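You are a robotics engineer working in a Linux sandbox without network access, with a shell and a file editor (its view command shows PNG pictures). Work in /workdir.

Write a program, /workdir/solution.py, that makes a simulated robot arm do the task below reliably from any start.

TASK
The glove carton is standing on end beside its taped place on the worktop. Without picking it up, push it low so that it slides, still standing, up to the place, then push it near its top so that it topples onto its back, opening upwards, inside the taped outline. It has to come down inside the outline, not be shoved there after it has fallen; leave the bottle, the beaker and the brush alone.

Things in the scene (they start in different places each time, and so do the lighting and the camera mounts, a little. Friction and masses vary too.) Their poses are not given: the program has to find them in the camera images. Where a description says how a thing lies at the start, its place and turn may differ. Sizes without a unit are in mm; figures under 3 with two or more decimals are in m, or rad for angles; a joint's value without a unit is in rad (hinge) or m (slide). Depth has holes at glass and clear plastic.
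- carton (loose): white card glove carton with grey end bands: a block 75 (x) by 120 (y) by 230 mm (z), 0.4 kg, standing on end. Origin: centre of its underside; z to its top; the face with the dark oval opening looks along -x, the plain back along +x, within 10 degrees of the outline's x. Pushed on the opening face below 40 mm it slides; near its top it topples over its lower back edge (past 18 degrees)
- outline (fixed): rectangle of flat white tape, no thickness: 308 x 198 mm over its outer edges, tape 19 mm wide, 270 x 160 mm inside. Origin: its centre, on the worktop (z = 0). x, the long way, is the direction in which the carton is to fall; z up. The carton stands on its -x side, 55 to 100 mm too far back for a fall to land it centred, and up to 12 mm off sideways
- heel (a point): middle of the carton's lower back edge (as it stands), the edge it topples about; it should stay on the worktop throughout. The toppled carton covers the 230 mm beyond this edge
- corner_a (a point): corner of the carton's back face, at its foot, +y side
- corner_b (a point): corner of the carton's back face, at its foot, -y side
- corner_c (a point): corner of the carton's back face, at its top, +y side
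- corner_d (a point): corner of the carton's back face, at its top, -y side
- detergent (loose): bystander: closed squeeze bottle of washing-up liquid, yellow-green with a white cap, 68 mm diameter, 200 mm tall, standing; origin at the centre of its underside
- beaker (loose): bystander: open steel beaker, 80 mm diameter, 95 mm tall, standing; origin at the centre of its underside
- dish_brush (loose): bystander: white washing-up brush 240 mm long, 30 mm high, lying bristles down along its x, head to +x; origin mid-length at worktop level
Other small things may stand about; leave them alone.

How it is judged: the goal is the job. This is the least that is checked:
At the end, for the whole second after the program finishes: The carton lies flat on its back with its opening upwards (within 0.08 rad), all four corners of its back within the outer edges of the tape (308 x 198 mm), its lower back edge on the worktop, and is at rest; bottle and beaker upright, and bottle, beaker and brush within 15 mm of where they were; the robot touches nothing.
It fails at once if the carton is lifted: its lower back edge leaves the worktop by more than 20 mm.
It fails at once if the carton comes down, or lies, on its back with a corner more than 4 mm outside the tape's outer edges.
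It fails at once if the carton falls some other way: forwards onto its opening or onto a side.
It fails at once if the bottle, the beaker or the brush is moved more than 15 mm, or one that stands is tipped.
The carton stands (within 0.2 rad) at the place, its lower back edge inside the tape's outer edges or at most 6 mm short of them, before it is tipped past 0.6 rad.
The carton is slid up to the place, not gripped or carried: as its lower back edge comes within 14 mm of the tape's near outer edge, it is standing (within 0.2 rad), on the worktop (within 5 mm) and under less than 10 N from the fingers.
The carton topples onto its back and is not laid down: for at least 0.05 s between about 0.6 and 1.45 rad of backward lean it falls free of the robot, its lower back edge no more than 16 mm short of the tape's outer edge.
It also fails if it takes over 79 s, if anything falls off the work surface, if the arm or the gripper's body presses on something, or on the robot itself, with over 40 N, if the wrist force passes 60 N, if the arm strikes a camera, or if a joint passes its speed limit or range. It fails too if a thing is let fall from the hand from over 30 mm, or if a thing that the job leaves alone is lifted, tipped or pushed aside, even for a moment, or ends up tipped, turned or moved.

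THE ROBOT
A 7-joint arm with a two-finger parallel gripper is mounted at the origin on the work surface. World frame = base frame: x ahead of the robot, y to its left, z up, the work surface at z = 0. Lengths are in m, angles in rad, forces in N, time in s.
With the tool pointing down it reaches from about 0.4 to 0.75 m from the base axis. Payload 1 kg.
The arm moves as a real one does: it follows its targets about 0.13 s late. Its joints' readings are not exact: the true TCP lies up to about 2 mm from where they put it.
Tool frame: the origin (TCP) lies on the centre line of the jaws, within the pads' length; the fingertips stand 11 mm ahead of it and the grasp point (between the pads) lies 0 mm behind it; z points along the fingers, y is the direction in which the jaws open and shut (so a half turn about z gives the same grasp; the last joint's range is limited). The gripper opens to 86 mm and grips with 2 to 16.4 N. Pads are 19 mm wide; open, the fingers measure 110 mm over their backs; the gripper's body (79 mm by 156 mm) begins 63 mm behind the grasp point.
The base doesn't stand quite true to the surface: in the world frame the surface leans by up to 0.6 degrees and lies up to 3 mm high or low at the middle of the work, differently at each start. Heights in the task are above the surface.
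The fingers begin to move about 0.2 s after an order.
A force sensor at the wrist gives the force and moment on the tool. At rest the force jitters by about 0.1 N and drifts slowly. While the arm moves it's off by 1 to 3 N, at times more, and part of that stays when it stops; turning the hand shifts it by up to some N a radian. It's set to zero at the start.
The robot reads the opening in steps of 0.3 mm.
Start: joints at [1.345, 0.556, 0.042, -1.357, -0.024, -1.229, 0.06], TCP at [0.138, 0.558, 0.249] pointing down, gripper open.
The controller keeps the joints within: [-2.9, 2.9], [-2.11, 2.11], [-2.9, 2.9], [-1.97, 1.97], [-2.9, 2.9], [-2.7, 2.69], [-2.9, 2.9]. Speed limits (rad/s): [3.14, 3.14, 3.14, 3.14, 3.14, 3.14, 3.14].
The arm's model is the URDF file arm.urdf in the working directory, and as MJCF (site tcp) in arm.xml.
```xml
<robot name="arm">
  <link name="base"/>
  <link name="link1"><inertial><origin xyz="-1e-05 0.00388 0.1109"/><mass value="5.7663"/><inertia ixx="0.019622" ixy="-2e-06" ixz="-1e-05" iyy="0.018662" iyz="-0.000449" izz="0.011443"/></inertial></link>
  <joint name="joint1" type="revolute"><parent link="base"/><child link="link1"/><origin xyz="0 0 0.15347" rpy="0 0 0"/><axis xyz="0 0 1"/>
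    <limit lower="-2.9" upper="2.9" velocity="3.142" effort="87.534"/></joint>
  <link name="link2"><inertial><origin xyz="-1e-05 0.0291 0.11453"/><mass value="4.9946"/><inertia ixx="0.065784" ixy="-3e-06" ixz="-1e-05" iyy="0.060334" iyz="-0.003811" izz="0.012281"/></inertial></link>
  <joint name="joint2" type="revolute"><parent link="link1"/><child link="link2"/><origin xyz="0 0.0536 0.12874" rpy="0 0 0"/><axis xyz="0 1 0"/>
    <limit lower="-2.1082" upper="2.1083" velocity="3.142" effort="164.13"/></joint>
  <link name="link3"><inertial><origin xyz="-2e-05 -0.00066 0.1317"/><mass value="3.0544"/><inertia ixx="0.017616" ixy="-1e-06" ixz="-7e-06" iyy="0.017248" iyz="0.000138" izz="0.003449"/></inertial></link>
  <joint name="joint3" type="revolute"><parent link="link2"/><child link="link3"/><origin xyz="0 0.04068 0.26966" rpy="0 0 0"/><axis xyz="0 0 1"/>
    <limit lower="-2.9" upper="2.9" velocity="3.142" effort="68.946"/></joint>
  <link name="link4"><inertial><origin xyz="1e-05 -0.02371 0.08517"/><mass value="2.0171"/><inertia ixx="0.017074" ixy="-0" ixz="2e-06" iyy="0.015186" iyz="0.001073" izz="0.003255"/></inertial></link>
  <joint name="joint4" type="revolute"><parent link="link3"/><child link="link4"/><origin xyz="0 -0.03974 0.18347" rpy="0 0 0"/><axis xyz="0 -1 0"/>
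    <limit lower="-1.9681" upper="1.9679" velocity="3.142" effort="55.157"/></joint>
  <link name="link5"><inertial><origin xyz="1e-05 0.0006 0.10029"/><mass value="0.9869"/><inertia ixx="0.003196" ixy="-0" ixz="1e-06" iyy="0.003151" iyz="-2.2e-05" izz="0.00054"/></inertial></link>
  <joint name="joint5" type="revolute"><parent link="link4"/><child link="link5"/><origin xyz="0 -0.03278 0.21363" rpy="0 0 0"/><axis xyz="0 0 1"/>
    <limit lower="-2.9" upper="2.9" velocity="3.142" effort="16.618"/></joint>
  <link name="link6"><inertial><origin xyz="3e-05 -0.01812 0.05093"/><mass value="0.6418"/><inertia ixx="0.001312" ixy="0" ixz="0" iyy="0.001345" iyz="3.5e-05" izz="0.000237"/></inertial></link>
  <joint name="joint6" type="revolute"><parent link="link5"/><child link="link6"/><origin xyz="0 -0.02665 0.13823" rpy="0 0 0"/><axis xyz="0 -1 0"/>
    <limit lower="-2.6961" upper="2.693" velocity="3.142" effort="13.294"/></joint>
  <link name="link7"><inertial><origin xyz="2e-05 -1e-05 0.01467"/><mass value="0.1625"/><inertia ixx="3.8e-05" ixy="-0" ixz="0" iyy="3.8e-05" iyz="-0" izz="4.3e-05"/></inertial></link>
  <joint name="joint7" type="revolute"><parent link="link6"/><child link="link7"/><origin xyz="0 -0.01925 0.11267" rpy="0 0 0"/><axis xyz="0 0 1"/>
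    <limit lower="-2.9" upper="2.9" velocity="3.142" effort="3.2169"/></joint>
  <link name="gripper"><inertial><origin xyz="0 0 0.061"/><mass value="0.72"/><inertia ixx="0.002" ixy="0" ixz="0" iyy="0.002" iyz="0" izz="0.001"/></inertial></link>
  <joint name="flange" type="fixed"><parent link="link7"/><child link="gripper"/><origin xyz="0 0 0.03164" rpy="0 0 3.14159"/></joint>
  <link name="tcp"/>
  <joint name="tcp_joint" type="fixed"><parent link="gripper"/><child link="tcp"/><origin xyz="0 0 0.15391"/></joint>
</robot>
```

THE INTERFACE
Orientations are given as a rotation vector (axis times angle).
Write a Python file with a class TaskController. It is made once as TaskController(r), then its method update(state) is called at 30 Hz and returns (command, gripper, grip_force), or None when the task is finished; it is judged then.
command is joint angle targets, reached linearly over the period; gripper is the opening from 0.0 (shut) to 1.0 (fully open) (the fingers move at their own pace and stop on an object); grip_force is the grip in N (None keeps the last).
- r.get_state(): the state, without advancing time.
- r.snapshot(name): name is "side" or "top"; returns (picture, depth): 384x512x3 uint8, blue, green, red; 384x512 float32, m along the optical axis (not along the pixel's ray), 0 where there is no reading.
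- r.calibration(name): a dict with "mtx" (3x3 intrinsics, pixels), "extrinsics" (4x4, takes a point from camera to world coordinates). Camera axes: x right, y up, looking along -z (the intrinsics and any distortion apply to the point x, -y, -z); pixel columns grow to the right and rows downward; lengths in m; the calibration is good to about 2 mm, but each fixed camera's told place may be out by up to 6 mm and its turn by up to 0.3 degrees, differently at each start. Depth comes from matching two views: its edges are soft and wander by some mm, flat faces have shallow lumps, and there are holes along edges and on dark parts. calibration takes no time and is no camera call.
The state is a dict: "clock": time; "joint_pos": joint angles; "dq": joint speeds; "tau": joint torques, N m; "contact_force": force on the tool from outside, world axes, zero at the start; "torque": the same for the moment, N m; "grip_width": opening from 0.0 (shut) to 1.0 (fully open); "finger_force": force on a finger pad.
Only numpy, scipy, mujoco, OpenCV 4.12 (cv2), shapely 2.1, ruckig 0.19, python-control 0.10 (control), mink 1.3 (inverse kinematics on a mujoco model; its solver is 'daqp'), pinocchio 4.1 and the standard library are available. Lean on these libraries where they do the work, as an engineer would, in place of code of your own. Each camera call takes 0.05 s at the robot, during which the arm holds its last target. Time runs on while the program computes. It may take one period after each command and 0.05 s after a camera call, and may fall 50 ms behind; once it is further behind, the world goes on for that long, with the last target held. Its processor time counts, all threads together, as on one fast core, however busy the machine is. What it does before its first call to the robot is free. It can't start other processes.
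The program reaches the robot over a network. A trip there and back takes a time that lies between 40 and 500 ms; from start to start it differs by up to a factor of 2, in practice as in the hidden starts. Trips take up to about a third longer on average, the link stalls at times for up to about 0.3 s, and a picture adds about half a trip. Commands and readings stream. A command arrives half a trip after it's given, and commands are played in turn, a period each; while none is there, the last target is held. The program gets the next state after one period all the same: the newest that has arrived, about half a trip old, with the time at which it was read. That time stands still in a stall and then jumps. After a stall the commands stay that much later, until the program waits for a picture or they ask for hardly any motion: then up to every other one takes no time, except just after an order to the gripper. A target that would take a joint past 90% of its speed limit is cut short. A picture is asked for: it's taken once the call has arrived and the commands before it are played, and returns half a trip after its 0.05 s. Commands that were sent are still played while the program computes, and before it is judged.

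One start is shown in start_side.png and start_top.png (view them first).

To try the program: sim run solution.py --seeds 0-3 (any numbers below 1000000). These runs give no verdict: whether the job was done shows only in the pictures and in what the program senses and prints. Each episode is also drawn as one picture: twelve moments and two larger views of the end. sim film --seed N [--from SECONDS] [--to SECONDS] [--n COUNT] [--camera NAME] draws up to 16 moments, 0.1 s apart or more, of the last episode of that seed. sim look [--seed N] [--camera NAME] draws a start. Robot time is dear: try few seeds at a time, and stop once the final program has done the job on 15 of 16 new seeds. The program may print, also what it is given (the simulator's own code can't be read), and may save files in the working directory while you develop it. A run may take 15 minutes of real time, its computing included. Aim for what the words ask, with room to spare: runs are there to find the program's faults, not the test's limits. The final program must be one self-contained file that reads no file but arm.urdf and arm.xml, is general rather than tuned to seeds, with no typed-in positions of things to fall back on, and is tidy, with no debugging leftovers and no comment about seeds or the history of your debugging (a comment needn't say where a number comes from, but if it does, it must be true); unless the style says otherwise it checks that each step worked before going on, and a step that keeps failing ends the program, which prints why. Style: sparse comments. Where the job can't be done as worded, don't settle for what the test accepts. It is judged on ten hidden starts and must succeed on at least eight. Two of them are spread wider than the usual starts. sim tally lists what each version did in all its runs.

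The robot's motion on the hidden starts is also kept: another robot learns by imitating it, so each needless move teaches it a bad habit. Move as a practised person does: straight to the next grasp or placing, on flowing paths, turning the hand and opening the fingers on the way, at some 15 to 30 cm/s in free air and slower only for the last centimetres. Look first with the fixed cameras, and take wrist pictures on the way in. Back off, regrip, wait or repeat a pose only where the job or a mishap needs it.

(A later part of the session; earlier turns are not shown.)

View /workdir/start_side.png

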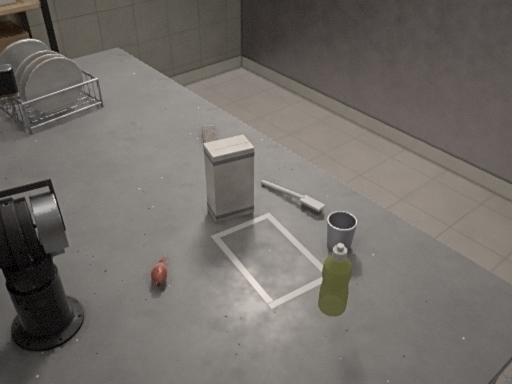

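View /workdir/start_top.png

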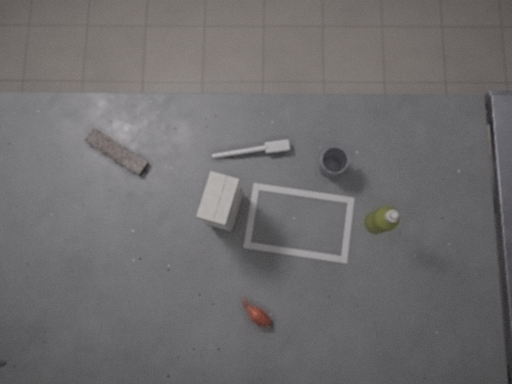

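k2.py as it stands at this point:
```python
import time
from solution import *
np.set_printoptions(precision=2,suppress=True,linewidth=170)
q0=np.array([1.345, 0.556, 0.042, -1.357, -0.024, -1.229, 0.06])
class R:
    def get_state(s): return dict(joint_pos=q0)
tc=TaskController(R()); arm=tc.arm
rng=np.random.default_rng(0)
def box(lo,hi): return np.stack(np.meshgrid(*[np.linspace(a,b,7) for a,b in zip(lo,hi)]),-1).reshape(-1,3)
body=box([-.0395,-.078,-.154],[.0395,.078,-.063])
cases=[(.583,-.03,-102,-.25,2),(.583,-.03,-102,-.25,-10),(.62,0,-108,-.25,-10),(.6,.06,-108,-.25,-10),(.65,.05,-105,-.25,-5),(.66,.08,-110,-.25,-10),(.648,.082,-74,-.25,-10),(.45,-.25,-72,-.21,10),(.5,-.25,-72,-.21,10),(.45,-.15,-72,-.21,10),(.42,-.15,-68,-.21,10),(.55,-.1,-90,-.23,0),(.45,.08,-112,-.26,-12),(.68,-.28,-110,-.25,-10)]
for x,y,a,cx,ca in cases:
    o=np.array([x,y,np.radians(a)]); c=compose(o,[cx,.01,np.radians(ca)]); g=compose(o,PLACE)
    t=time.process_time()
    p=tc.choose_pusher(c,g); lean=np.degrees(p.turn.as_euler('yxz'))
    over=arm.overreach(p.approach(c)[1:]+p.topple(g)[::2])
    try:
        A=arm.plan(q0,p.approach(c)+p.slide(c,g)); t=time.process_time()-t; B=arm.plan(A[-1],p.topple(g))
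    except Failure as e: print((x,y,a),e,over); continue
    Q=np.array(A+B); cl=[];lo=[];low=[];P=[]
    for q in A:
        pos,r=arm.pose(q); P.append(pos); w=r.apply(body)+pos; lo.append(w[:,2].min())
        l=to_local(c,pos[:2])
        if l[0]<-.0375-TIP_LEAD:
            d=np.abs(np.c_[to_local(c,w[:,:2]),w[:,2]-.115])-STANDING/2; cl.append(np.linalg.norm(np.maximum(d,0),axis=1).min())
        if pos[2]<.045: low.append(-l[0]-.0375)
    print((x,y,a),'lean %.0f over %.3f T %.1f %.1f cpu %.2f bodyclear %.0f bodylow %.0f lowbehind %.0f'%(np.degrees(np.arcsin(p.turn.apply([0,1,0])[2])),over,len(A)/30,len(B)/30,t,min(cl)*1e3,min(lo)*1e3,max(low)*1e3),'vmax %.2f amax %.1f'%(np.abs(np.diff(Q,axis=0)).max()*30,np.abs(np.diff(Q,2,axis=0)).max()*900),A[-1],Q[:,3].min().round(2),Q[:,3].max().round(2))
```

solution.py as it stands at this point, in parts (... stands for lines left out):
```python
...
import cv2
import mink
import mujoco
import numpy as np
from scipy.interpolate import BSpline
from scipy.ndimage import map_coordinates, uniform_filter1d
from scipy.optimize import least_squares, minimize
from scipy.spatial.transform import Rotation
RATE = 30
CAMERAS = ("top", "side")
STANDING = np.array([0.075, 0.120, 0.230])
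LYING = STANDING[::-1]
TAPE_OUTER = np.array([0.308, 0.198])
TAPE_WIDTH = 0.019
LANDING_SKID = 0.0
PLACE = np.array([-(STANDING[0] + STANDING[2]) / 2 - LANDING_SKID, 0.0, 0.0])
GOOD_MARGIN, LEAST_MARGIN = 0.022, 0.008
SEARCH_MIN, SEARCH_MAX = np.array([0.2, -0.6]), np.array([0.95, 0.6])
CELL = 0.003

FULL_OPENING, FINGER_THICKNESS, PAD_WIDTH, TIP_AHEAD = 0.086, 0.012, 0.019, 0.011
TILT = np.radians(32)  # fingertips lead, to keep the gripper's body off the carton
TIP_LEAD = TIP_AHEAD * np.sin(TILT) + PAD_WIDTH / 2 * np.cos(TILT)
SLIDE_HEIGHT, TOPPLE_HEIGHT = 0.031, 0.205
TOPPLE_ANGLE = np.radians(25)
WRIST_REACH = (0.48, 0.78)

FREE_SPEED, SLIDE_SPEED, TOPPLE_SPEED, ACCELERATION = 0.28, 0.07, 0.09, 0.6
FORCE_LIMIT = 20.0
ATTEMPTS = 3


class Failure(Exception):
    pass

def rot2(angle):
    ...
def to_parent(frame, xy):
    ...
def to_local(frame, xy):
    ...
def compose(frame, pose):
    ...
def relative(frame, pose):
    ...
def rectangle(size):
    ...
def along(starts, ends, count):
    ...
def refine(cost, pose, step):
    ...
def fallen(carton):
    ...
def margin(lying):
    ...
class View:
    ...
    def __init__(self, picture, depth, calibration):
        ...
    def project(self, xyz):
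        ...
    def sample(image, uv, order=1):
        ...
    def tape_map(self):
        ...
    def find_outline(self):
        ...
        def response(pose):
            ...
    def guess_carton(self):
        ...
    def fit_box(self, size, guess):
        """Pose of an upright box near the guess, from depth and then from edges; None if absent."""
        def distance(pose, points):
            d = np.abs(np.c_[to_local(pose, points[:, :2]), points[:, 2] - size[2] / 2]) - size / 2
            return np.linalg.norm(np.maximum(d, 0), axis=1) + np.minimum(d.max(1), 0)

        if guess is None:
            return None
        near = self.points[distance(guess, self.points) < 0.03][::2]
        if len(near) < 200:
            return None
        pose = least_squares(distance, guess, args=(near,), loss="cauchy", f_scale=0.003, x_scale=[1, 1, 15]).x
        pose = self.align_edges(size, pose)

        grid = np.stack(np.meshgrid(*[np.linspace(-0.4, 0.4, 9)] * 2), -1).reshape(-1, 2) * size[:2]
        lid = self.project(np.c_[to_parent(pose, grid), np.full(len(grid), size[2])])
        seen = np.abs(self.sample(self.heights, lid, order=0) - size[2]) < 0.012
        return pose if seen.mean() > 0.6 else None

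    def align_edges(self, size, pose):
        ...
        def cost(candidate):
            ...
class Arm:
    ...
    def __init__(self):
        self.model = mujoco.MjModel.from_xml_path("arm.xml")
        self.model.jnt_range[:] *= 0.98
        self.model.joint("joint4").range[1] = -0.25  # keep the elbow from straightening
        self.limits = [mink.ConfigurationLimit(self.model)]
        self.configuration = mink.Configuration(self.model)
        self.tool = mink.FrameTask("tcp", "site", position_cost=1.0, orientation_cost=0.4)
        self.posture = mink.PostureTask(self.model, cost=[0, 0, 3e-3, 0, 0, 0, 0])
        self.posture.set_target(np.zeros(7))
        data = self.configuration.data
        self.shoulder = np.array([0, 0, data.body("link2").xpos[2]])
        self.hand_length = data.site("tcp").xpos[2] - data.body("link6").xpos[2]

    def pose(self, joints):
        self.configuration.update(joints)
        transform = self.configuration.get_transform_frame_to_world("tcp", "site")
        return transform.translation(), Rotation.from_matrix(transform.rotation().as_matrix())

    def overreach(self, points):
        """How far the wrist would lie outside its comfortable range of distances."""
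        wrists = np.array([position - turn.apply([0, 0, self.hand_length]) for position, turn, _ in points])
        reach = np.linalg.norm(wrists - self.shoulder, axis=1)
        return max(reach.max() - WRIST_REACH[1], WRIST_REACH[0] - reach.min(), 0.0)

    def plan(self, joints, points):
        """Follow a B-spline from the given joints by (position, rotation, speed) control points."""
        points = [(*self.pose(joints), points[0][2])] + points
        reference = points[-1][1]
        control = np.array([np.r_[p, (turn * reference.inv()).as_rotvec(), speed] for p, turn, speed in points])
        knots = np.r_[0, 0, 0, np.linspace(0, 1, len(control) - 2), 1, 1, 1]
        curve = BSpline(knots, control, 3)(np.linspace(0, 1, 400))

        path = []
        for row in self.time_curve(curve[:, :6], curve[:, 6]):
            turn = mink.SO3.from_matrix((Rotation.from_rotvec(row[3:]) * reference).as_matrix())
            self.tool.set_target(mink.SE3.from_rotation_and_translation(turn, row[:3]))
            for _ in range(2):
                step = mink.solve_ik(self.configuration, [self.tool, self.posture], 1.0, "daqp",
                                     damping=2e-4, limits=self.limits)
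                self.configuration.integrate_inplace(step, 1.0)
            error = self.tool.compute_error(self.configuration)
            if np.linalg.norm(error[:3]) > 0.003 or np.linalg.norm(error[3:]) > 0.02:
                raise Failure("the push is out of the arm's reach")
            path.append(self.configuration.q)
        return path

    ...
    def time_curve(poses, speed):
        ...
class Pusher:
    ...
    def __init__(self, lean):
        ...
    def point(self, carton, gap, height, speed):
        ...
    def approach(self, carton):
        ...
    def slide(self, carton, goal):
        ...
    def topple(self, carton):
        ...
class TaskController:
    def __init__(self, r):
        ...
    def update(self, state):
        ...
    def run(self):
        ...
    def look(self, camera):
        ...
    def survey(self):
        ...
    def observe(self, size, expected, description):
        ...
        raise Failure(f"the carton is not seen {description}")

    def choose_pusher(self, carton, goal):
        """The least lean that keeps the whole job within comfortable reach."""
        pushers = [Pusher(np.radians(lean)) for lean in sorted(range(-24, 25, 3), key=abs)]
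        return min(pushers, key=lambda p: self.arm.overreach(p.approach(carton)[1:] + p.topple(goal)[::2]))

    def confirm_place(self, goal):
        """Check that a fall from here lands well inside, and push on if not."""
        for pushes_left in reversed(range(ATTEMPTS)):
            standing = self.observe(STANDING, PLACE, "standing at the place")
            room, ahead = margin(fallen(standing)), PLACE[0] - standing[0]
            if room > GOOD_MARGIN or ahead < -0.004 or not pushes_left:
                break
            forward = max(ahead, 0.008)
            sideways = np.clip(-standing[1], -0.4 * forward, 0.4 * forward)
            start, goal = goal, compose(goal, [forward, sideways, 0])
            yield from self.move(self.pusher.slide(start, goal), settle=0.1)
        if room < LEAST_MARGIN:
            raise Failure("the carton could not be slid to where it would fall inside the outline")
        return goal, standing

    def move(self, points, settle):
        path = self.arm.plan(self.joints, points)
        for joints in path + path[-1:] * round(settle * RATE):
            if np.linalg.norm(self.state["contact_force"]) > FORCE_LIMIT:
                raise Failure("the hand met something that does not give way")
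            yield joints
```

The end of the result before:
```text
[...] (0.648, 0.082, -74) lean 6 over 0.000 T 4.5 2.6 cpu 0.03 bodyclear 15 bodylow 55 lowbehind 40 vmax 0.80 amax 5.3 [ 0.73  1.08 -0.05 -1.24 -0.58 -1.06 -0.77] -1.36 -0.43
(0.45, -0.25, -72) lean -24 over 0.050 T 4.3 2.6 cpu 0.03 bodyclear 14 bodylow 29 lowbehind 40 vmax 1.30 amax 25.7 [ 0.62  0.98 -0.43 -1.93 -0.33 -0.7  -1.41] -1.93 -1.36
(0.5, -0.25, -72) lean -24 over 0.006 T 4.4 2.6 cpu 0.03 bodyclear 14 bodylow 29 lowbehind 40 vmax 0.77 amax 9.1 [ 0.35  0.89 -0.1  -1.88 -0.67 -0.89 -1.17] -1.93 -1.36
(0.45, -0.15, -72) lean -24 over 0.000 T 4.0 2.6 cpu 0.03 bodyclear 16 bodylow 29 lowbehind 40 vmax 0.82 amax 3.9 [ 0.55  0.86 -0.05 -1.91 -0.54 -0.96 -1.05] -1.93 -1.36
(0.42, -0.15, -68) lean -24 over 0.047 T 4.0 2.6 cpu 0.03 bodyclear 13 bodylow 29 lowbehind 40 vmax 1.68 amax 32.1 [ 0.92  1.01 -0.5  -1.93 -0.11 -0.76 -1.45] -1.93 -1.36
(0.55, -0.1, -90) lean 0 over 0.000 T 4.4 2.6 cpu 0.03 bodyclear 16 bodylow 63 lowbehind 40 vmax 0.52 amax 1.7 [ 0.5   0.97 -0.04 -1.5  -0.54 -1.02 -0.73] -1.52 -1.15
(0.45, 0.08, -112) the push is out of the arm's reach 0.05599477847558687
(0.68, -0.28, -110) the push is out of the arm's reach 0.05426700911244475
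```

```bash
cd /workdir; python3 - <<'E'
s=open('solution.py').read()
a=s.index("    def overreach"); b=s.index("    def plan(")
s=s[:a]+s[b:]
s=s.replace('''        data = self.configuration.data
        self.shoulder = np.array([0, 0, data.body("link2").xpos[2]])
        self.hand_length = data.site("tcp").xpos[2] - data.body("link6").xpos[2]
''','')
s=s.replace("WRIST_REACH = (0.48, 0.78)\n","LEANS = np.radians(sorted(range(-24, 25, 4), key=abs))\n")
s=s.replace("FORCE_LIMIT = 20.0","JOINT_SPEED, JOINT_ACCELERATION = 1.2, 8.0\nFORCE_LIMIT = 20.0")
s=s.replace('''                raise Failure("the push is out of the arm's reach")
            path.append(self.configuration.q)
        return path
''','''                return None
            path.append(self.configuration.q)
        smooth = (np.abs(np.diff(path, axis=0)).max() * RATE < JOINT_SPEED
                  and np.abs(np.diff(path, 2, axis=0)).max() * RATE ** 2 < JOINT_ACCELERATION)
        return path if smooth else None
''')
s=s.replace('''"""Follow a B-spline from the given joints by (position, rotation, speed) control points."""''','''"""Follow a B-spline through (position, rotation, speed) control points; None if out of easy reach."""''')
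a=s.index('        """The least lean that'); b=s.index("    def confirm_place")
s=s[:a]+'''        """The least lean with which the arm can make both pushes."""
        for pusher in map(Pusher, LEANS):
            path = self.arm.plan(self.joints, pusher.approach(carton) + pusher.slide(carton, goal))
            if path and self.arm.plan(path[-1], pusher.topple(goal)):
                return pusher
        raise Failure("the carton is out of the arm's reach")

'''+s[b:]
s=s.replace('''        path = self.arm.plan(self.joints, points)
''','''        path = self.arm.plan(self.joints, points)
        if path is None:
            raise Failure("the next push is out of the arm's reach")
''')
open('solution.py','w').write(s)
k=open('k2.py').read()
k=k.replace("""    p=tc.choose_pusher(c,g); lean=np.degrees(p.turn.as_euler('yxz'))
    over=arm.overreach(p.approach(c)[1:]+p.topple(g)[::2])
    try:
""","""    over=0
    try:
        p=tc.choose_pusher(c,g)
""")
open('k2.py','w').write(k)
E
OMP_NUM_THREADS=1 python3 k2.py
cat > dbg_tail.py <<'E'

import pickle, time
_Base = TaskController
np.set_printoptions(precision=1, suppress=True, linewidth=160)
_S = np.array([1000, 1000, 57.3])
class TaskController(_Base):
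    log = None
    def update(s, st):
        if s.log is None: s.log = []; s.pics = []
        out = _Base.update(s, st)
        s.log.append((st, None if out is None else np.array(out[0])))
        if out is None:
            print('end t=%.1f' % st['clock'])
            pickle.dump((s.log, s.pics, s.outlines), open('/workdir/logs/%d.pkl' % (time.time() * 1000), 'wb'))
        return out
    def look(s, cam):
        p = s.robot.snapshot(cam); c = s.robot.calibration(cam); s.pics.append((cam, p, c)); print('  look', cam)
        return View(*p, c)
    def survey(s):
        o, c = _Base.survey(s); print('outline', o * _S, 'carton', c * _S, [relative(o, x) * _S for x in s.outlines.values()]); return o, c
    def choose_pusher(s, c, g):
        p = _Base.choose_pusher(s, c, g); print('lean %.0f' % np.degrees(np.arcsin(p.turn.apply([0, 1, 0])[2]))); return p
    def observe(s, size, e, d):
        p = _Base.observe(s, size, e, d); print(d, (p - (PLACE if size[2] > .1 else 0)) * _S, 't=%.1f' % s.state['clock']); return p
E
mkdir -p logs; cat solution.py dbg_tail.py > dbg.py; sim run dbg.py --seeds 1,2
```

```text
(0.583, -0.03, -102) lean 12 over 0.000 T 4.9 2.6 cpu 0.13 bodyclear 14 bodylow 47 lowbehind 40 vmax 0.98 amax 7.5 [ 0.55  1.12 -0.05 -1.14 -0.53 -1.2  -0.5 ] -1.36 -0.34
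(0.583, -0.03, -102) the carton is out of the arm's reach 0
(0.62, 0, -108) the carton is out of the arm's reach 0
(0.6, 0.06, -108) the carton is out of the arm's reach 0
(0.65, 0.05, -105) the carton is out of the arm's reach 0
(0.66, 0.08, -110) the carton is out of the arm's reach 0
(0.648, 0.082, -74) lean 4 over 0.000 T 4.5 2.6 cpu 0.08 bodyclear 15 bodylow 58 lowbehind 40 vmax 0.97 amax 7.7 [ 0.72  1.09 -0.05 -1.2  -0.55 -1.1  -0.82] -1.36 -0.32
(0.45, -0.25, -72) the carton is out of the arm's reach 0
(0.5, -0.25, -72) the carton is out of the arm's reach 0
(0.45, -0.15, -72) lean -24 over 0.000 T 4.0 2.6 cpu 0.22 bodyclear 16 bodylow 29 lowbehind 40 vmax 0.82 amax 3.9 [ 0.55  0.86 -0.05 -1.91 -0.54 -0.96 -1.05] -1.93 -1.36
(0.42, -0.15, -68) the carton is out of the arm's reach 0
(0.55, -0.1, -90) lean 0 over 0.000 T 4.4 2.6 cpu 0.06 bodyclear 16 bodylow 63 lowbehind 40 vmax 0.52 amax 1.7 [ 0.5   0.97 -0.04 -1.5  -0.54 -1.02 -0.73] -1.52 -1.15
(0.45, 0.08, -112) the carton is out of the arm's reach 0
(0.68, -0.28, -110) the carton is out of the arm's reach 0
seed 1: ran (10.22 s, 0.34 s of it while the program computed)
  peaks (forces smoothed over 0.04 s; joint_speed as a share of its limit): {'wrist_N': 1.44, 'joint_speed': 0.19}
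  printed:
    outline [651.   79.5 285.5] carton [-238.6   -1.6   -1.4] [array([-3. , -2.2,  0.1]), array([ 3. ,  2.2, -0.1])]
    lean 0
      look top
    standing at the place [-4.3  1.3 -0.1] t=5.0
      look top
    lying on its back [1.9 2.1 0.7] t=8.5
    Done: the carton lies 36 mm inside the tape's outer edges.
    end t=8.5
seed 2: ran (11.1 s, 0.4 s of it while the program computed)
  peaks (forces smoothed over 0.04 s; joint_speed as a share of its limit): {'wrist_N': 3.06, 'joint_speed': 0.28}
  printed:
    outline [ 585.  -155.2  255.5] carton [-224.1    3.2   -7.5] [array([ 1.9, -1.2,  0.1]), array([-1.9,  1.2, -0.1])]
    lean 4
      look top
    standing at the place [-3.7  2.8  1. ] t=5.8
      look top
    lying on its back [ 0.4  5.1 -0.5] t=9.3
    Done: the carton lies 33 mm inside the tape's outer edges.
    end t=9.3
seed 1 drawn, picture: /workdir/pics/film_10_1.png
seed 2 drawn, picture: /workdir/pics/film_10_2.png
2 run
```

View /workdir/pics/film_10_1.png

```bash
cd /workdir; sim film --seed 2 --from 4.5 --to 10.5 --n 16; sim film --seed 2 --camera x; cat > pl.py <<'E'
import pickle,glob,sys
from solution import *
np.set_printoptions(precision=1,suppress=True,linewidth=170)
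arm=Arm()
log,pics,o=pickle.load(open(sorted(glob.glob('logs/*.pkl'))[int(sys.argv[1])],'rb')); o=o['top']
for i,(st,q) in enumerate(log):
    if q is None or i%5: continue
    a=arm.pose(q)[0]; b=arm.pose(st['joint_pos'])[0]
    print('%.2f'%st['clock'],np.r_[to_local(o,a[:2]),a[2]]*1000,np.r_[to_local(o,b[:2]),b[2]]*1000,st['contact_force'],'%.2f %.1f'%(st['grip_width'],st['finger_force']),(st['joint_pos']-q)*1000)
E
python3 pl.py -1
```

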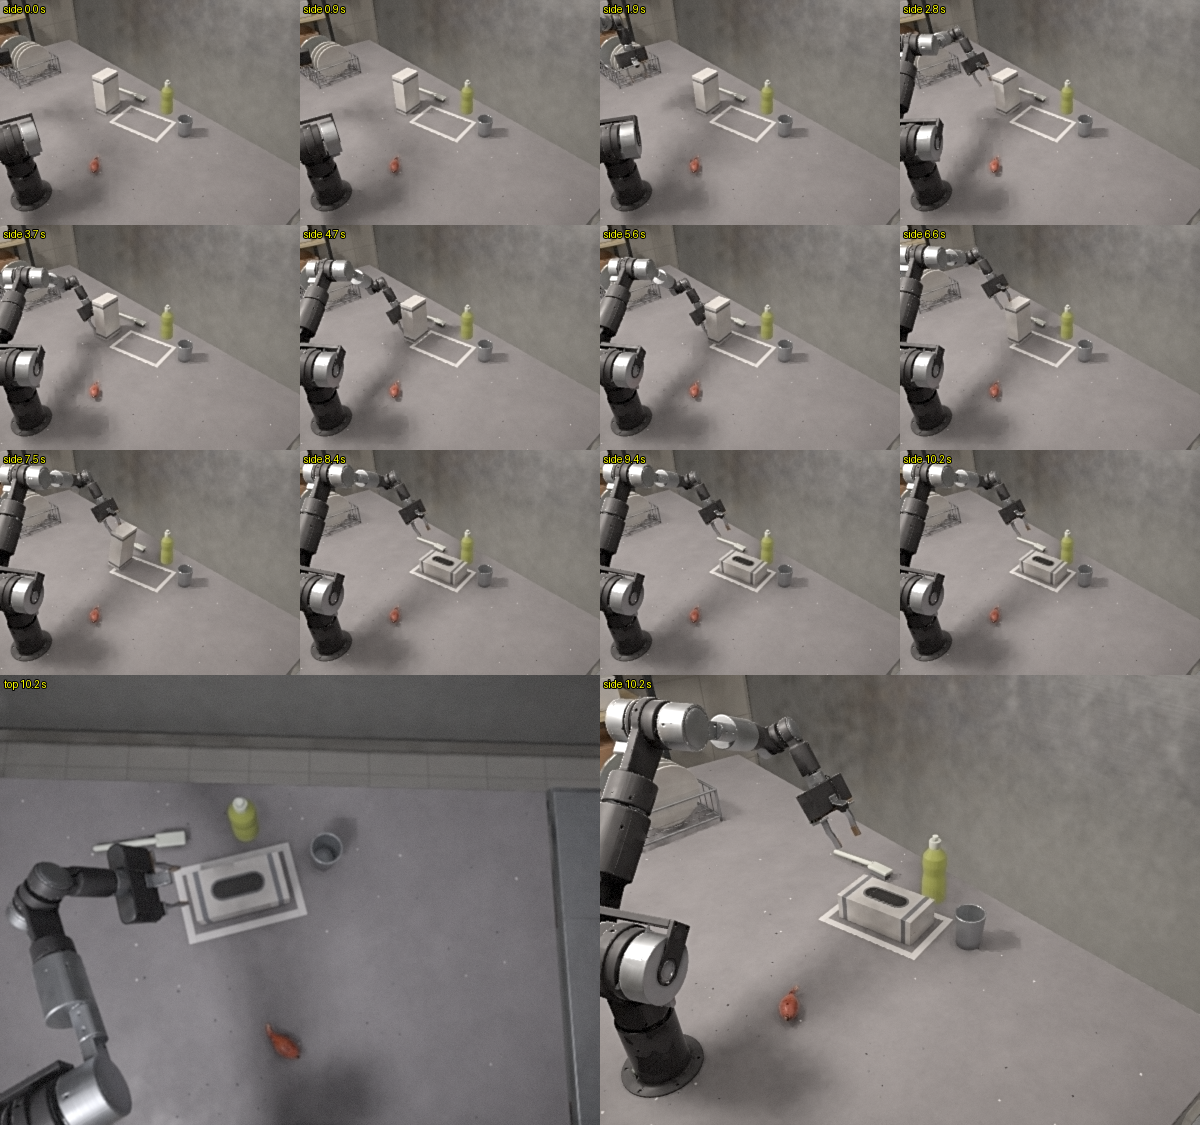

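```text
picture: /workdir/pics/part_0_2.png
0.00 [-576.7 -610.1  239.7] [-576.9 -610.8  239.8] [0. 0. 0.] 1.00 0.0 [-0.1 -0.4  2.1 -0.2 -1.1  0.4  1.9]
0.96 [-572.2 -597.1  238.7] [-577.3 -610.6  240.6] [0.2 0.1 1.2] 1.00 0.0 [14.9 -2.2 13.5  3.7 -7.2  7.5 25.6]
1.12 [-566.2 -580.1  237.3] [-576.9 -610.7  239. ] [0.4 0.2 1.5] 1.00 0.0 [ 38.   -1.   23.8   6.9 -10.8  17.1  51. ]
1.30 [-555.5 -549.7  234.8] [-572.  -598.6  237.6] [ 0.4 -1.   0.8] 0.86 0.0 [69.5 -3.1 24.1  8.7 -5.6 26.6 75.5]
1.47 [-540.7 -507.7  231.1] [-565.7 -579.2  236.9] [0.1 0.7 0. ] 0.84 0.0 [108.9 -12.4  23.9   5.5   4.4  41.2 108.5]
1.63 [-525.3 -464.3  227.1] [-555.1 -547.7  234.9] [0.6 0.1 0.2] 0.84 0.0 [131.5 -25.5  21.   -7.2  17.4  50.4 122. ]
1.80 [-509.8 -420.9  222.8] [-540.3 -506.9  230.8] [-0.3  0.7  0.6] 0.84 0.0 [136.4 -38.1  15.1 -25.7  34.3  54.4 119.6]
1.96 [-494.1 -377.5  218.1] [-522.6 -466.   224.9] [-1.  -0.4  1.2] 0.84 0.0 [140.4 -51.1   9.8 -51.7  45.9  57.9 116.4]
2.12 [-478.4 -334.3  213.2] [-508.2 -425.1  220.8] [0.2 0.9 0.1] 0.84 0.0 [143.2 -64.7   5.3 -72.5  56.8  62.8 112.4]
2.30 [-462.5 -291.2  207.7] [-491.2 -377.8  215.6] [1.5 0.2 1. ] 0.84 0.0 [133.9 -73.9   0.5 -90.3  63.1  63.5 100.1]
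2.47 [-446.4 -248.2  201.8] [-475.7 -334.8  210.4] [-0.3 -0.4  0.5] 0.84 0.0 [ 130.5  -85.6   -3.4 -111.3   70.3   68.1   94.2]
2.62 [-430.1 -205.5  195.2] [-461.4 -295.9  205.4] [-0.1  0.9  1.3] 0.84 0.0 [ 132.9 -101.9   -8.1 -139.    80.1   77.3   94.1]
2.79 [-413.6 -163.   187.8] [-443.7 -250.1  199.3] [ 0.   0.2 -1.7] 0.84 0.0 [ 124.4 -112.7  -14.6 -161.7   84.6   82.9   88.3]
2.96 [-396.7 -121.   179.3] [-426.  -206.2  193. ] [-0.1 -0.7  1.5] 0.84 0.0 [ 118.5 -127.2  -22.3 -190.4   90.6   91.8   87.2]
3.13 [-379.4  -79.8  169. ] [-409.  -162.1  184.8] [0.6 0.1 1.8] 0.84 0.0 [ 109.6 -140.9  -25.9 -219.3   95.6  100.4   86.7]
3.30 [-361.4  -39.9  156. ] [-392.2 -120.3  176. ] [ 0.5 -1.3  1.4] 0.84 0.0 [ 102.7 -161.4  -30.7 -257.9  103.6  111.7   92. ]
3.46 [-342.9   -4.8  138.2] [-376.1  -81.2  165.9] [-0.1  0.8  1.5] 0.84 0.0 [  94.8 -184.4  -34.4 -293.5  111.   116.2   99.1]
3.62 [-328.6   13.9  117.4] [-358.3  -41.4  152.5] [-0.2 -1.3  1.2] 0.84 0.0 [  68.6 -155.1  -20.6 -220.2   81.7   63.1   74.5]
3.79 [-317.4   16.8   90. ] [-339.6   -6.8  133.4] [-0.   0.4  1.4] 0.84 0.0 [ 32.7 -66.8  14.5 -11.6  14.3 -61.   10.4]
3.96 [-306.9   15.4   56.5] [-324.1   10.3  110.6] [ 0.5 -0.5  1.3] 0.84 0.0 [  11.3  -14.2   35.1  131.8  -23.3 -157.2  -36.6]
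4.12 [-299.1   14.4   35.6] [-318.8   16.9   88.8] [-0.3  0.2  2.1] 0.84 0.0 [  10.2  -13.6   30.   134.   -22.1 -142.4  -40.9]
4.30 [-287.8   12.9   31. ] [-307.6   14.9   54.6] [0.9 0.5 0.5] 0.84 0.0 [ 11.   14.3  23.8 110.8 -11.8 -99.8 -21.8]
4.46 [-276.1   11.2   31. ] [-300.2   13.    34.3] [-0.3  1.1  0.9] 0.84 0.0 [ 13.4  45.5  25.1 124.3  -6.4 -89.2  -5.7]
4.62 [-265.3    9.2   31. ] [-287.6    9.4   22.2] [-0.3 -0.5  0.6] 0.84 0.0 [  9.6  67.2  23.8 136.8   5.2 -97.8  10.3]
4.79 [-254.6    7.2   31. ] [-276.2    9.3   23.6] [0.9 0.7 0.9] 0.84 0.0 [   6.3   68.7   19.7  145.5   15.6 -106.9   23.6]
4.97 [-244.     5.1   31. ] [-268.2    6.5   23.1] [0.4 2.1 2. ] 0.84 1.1 [   8.5   64.6   16.6  139.2   28.3 -101.7   24.7]
5.12 [-233.     3.2   31. ] [-258.2    4.2   23.1] [0.7 0.9 0.9] 0.84 0.8 [ 12.   61.3  13.2 131.   32.7 -96.7  21.8]
5.29 [-221.6    2.1   31. ] [-247.5    2.2   23.1] [0.5 2.1 0.3] 0.84 0.7 [ 17.8  53.6   9.2 111.4  32.3 -80.2  14.1]
5.47 [-210.3    1.5   31. ] [-236.2    0.2   23.1] [0.4 1.3 0.3] 0.84 0.6 [ 23.7  43.7   5.3  85.8  29.  -58.9   5.8]
5.63 [-205.8    1.5   31. ] [-223.6   -0.8   24.4] [-0.1  1.6 -0.3] 0.84 0.5 [ 21.4  29.6  -2.9  51.5  24.2 -32.5  -1.4]
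5.79 [-205.9    1.5   31.1] [-211.     1.1   29.1] [ 0.6  1.4 -0.2] 0.84 0.5 [ 9.5 11.2 -8.5 18.4 14.1 -8.7 -4.6]
6.33 [-211.     1.5   34. ] [-204.6    1.9   31.6] [0.4 0.2 0.9] 0.84 0.0 [ -0.3   2.3 -15.   -9.6   6.5  15.7  -6. ]
6.48 [-225.     1.5   50. ] [-205.8    1.7   30.9] [0.4 0.2 1. ] 0.84 0.0 [-10.2  12.8 -27.4 -44.8   5.6  66.6  -1.1]
6.66 [-235.8    1.5   86. ] [-209.3   -1.    33.2] [-0.7 -0.7 -0.3] 0.84 0.0 [-17.5  47.8 -27.7 -76.6  -1.8 120.6  24. ]
6.83 [-239.     1.5  131.8] [-221.4    1.2   51.1] [1.9 0.4 0.9] 0.84 0.0 [-12.6  85.3 -19.5 -75.   -6.8 148.3  57.6]
6.98 [-235.9    1.5  172.9] [-232.3    1.5   85. ] [ 1.1 -0.3  1.3] 0.84 0.0 [  0.2  95.9  -9.6 -68.9  -7.7 144.2  73.8]
7.15 [-227.1    1.5  197.5] [-235.     2.8  131.4] [ 2.2 -0.   2. ] 0.84 0.0 [  9.9  78.4  -0.4 -36.8  -7.   94.2  67.1]
7.32 [-215.1    1.5  204.4] [-234.9    2.   172.5] [-1.3 -0.1  1.3] 0.84 0.0 [21.3 53.1  9.1 14.9 -6.2 21.1 44.6]
7.49 [-204.5    1.5  206. ] [-228.2    1.7  197.3] [0.3 0.1 1.3] 0.84 0.0 [ 22.7  33.3  14.1  46.7  -1.9 -23.8  22.5]
7.64 [-192.8    1.4  209. ] [-218.8    1.7  204.6] [0.5 0.1 1.5] 0.84 0.0 [ 24.3  31.2  15.1  56.7   1.3 -35.3  18.5]
7.83 [-179.1    1.4  212.5] [-204.5    1.3  205.7] [-0.5 -0.6  1.4] 0.84 0.0 [ 26.3  34.6  10.9  53.8   4.3 -33.8  20.1]
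7.99 [-164.4    1.4  215.3] [-194.     1.1  208.8] [-0.   1.9  1.8] 0.84 0.4 [ 32.   35.7  10.   58.    8.3 -36.3  22.2]
8.16 [-149.5    1.4  217.1] [-178.8    1.1  212.8] [0.5 0.3 2.5] 0.84 0.4 [ 33.8  33.7   7.2  59.   10.3 -40.5  21.4]
8.32 [-134.6    1.4  217.9] [-163.6    1.2  215.5] [0.2 0.7 1.7] 0.84 0.3 [ 35.2  31.1   5.6  58.1  10.9 -42.8  20.2]
8.48 [-119.8    1.3  217.7] [-149.2    1.3  217. ] [ 1.  -0.2  1.3] 0.84 0.1 [ 37.3  29.    4.3  58.1  12.  -45.3  19.4]
8.65 [-112.4    1.3  217.5] [-134.3    1.3  217.7] [ 0.5 -0.1  1. ] 0.84 0.0 [ 30.3  21.   -0.9  43.4  11.9 -33.6  12.4]
8.82 [-112.1    1.3  217.5] [-119.7    1.3  217.9] [ 0.3 -0.6  1. ] 0.84 0.0 [ 13.1   8.3  -5.   16.9   7.3 -12.    2.7]
8.99 [-112.1    1.3  217.5] [-110.9    1.4  218.3] [-0.3 -0.   1.2] 0.84 0.0 [ 1.5  1.  -5.1  2.1  1.7 -1.3 -0.2]
9.15 [-112.1    1.3  217.5] [-110.     1.5  218.4] [ 0.4 -0.   0.9] 0.84 0.0 [ 0.4  0.1 -4.9  0.3  0.3  0.  -0.2]
9.32 [-112.1    1.3  217.5] [-111.3    1.4  217.8] [0.4 0.2 0.9] 0.84 0.0 [ 0.5  0.1 -2.3  0.1  0.2  0.1 -0.2]
refused: cameras: side, top
```

```bash
cd /workdir; cat > tr.py <<'E'
import pickle,glob,sys
from solution import *
from scipy.optimize import minimize_scalar
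arm=Arm()
W,H=900,130
cols=[]
for f in sorted(glob.glob('logs/*.pkl'))[-2:]:
    log,pics,o=pickle.load(open(f,'rb'))
    t=np.array([s['clock'] for s,q in log[:-1]]); Q=np.array([q for s,q in log[:-1]]); M=np.array([s['joint_pos'] for s,q in log[:-1]])
    k=np.nonzero(np.diff(t)>.25)[0]; print(k,t[k])
    segs=[(k[0]+1,k[1]+1),(k[1]+1,len(t))] if len(k)==2 else None
    ims=[np.full((H,W,3),255,'u1') for j in range(8)]
    for a,b in segs:
        tt=t[a:b]; tc=np.median(tt-np.arange(b-a)/30)+np.arange(b-a)/30
        ref=lambda d:np.column_stack([np.interp(tt-d,tc,Q[a:b,j]) for j in range(7)])
        print([round(minimize_scalar(lambda d:np.std((ref(d)-M[a:b])[:,j]),bounds=(0,.8),method='bounded').x,3) for j in range(7)])
        d=minimize_scalar(lambda d:np.std((ref(d)-M[a:b])[:,0]),bounds=(0,.8),method='bounded').x
        E=M[a:b]-ref(d); V=(ref(d-.02)-ref(d+.02))/.04
        ez=np.array([arm.pose(x)[0][2]-arm.pose(y)[0][2] for x,y in zip(M[a:b],ref(d))])
        for j in range(8):
            im=ims[j]; cv2.line(im,(0,H//2),(W,H//2),(200,200,200)); cv2.line(im,(0,0),(W,0),(0,0,0))
            for y,c in (((E[:,j]*3000,(0,0,255)),(V[:,j]*100,(255,0,0))) if j<7 else ((ez*5000,(0,120,0)),)):
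                cv2.polylines(im,[np.c_[tt*90,H/2-y].astype(np.int32)],False,c)
    cols.append(np.vstack(ims))
cv2.imwrite('pics/h.png',np.hstack(cols))
E
python3 tr.py
```

View /workdir/pics/h.png

View /workdir/pics/part_0_2.png

```text
[  0 131] [0.     5.0333]
[np.float64(0.302), np.float64(0.303), np.float64(0.356), np.float64(0.305), np.float64(0.318), np.float64(0.304), np.float64(0.301)]
[np.float64(0.315), np.float64(0.298), np.float64(0.323), np.float64(0.316), np.float64(0.407), np.float64(0.304), np.float64(0.317)]
[  0 150] [0.     5.7917]
[np.float64(0.331), np.float64(0.346), np.float64(0.393), np.float64(0.346), np.float64(0.356), np.float64(0.338), np.float64(0.336)]
[np.float64(0.35), np.float64(0.332), np.float64(0.349), np.float64(0.347), np.float64(0.412), np.float64(0.336), np.float64(0.353)]
```

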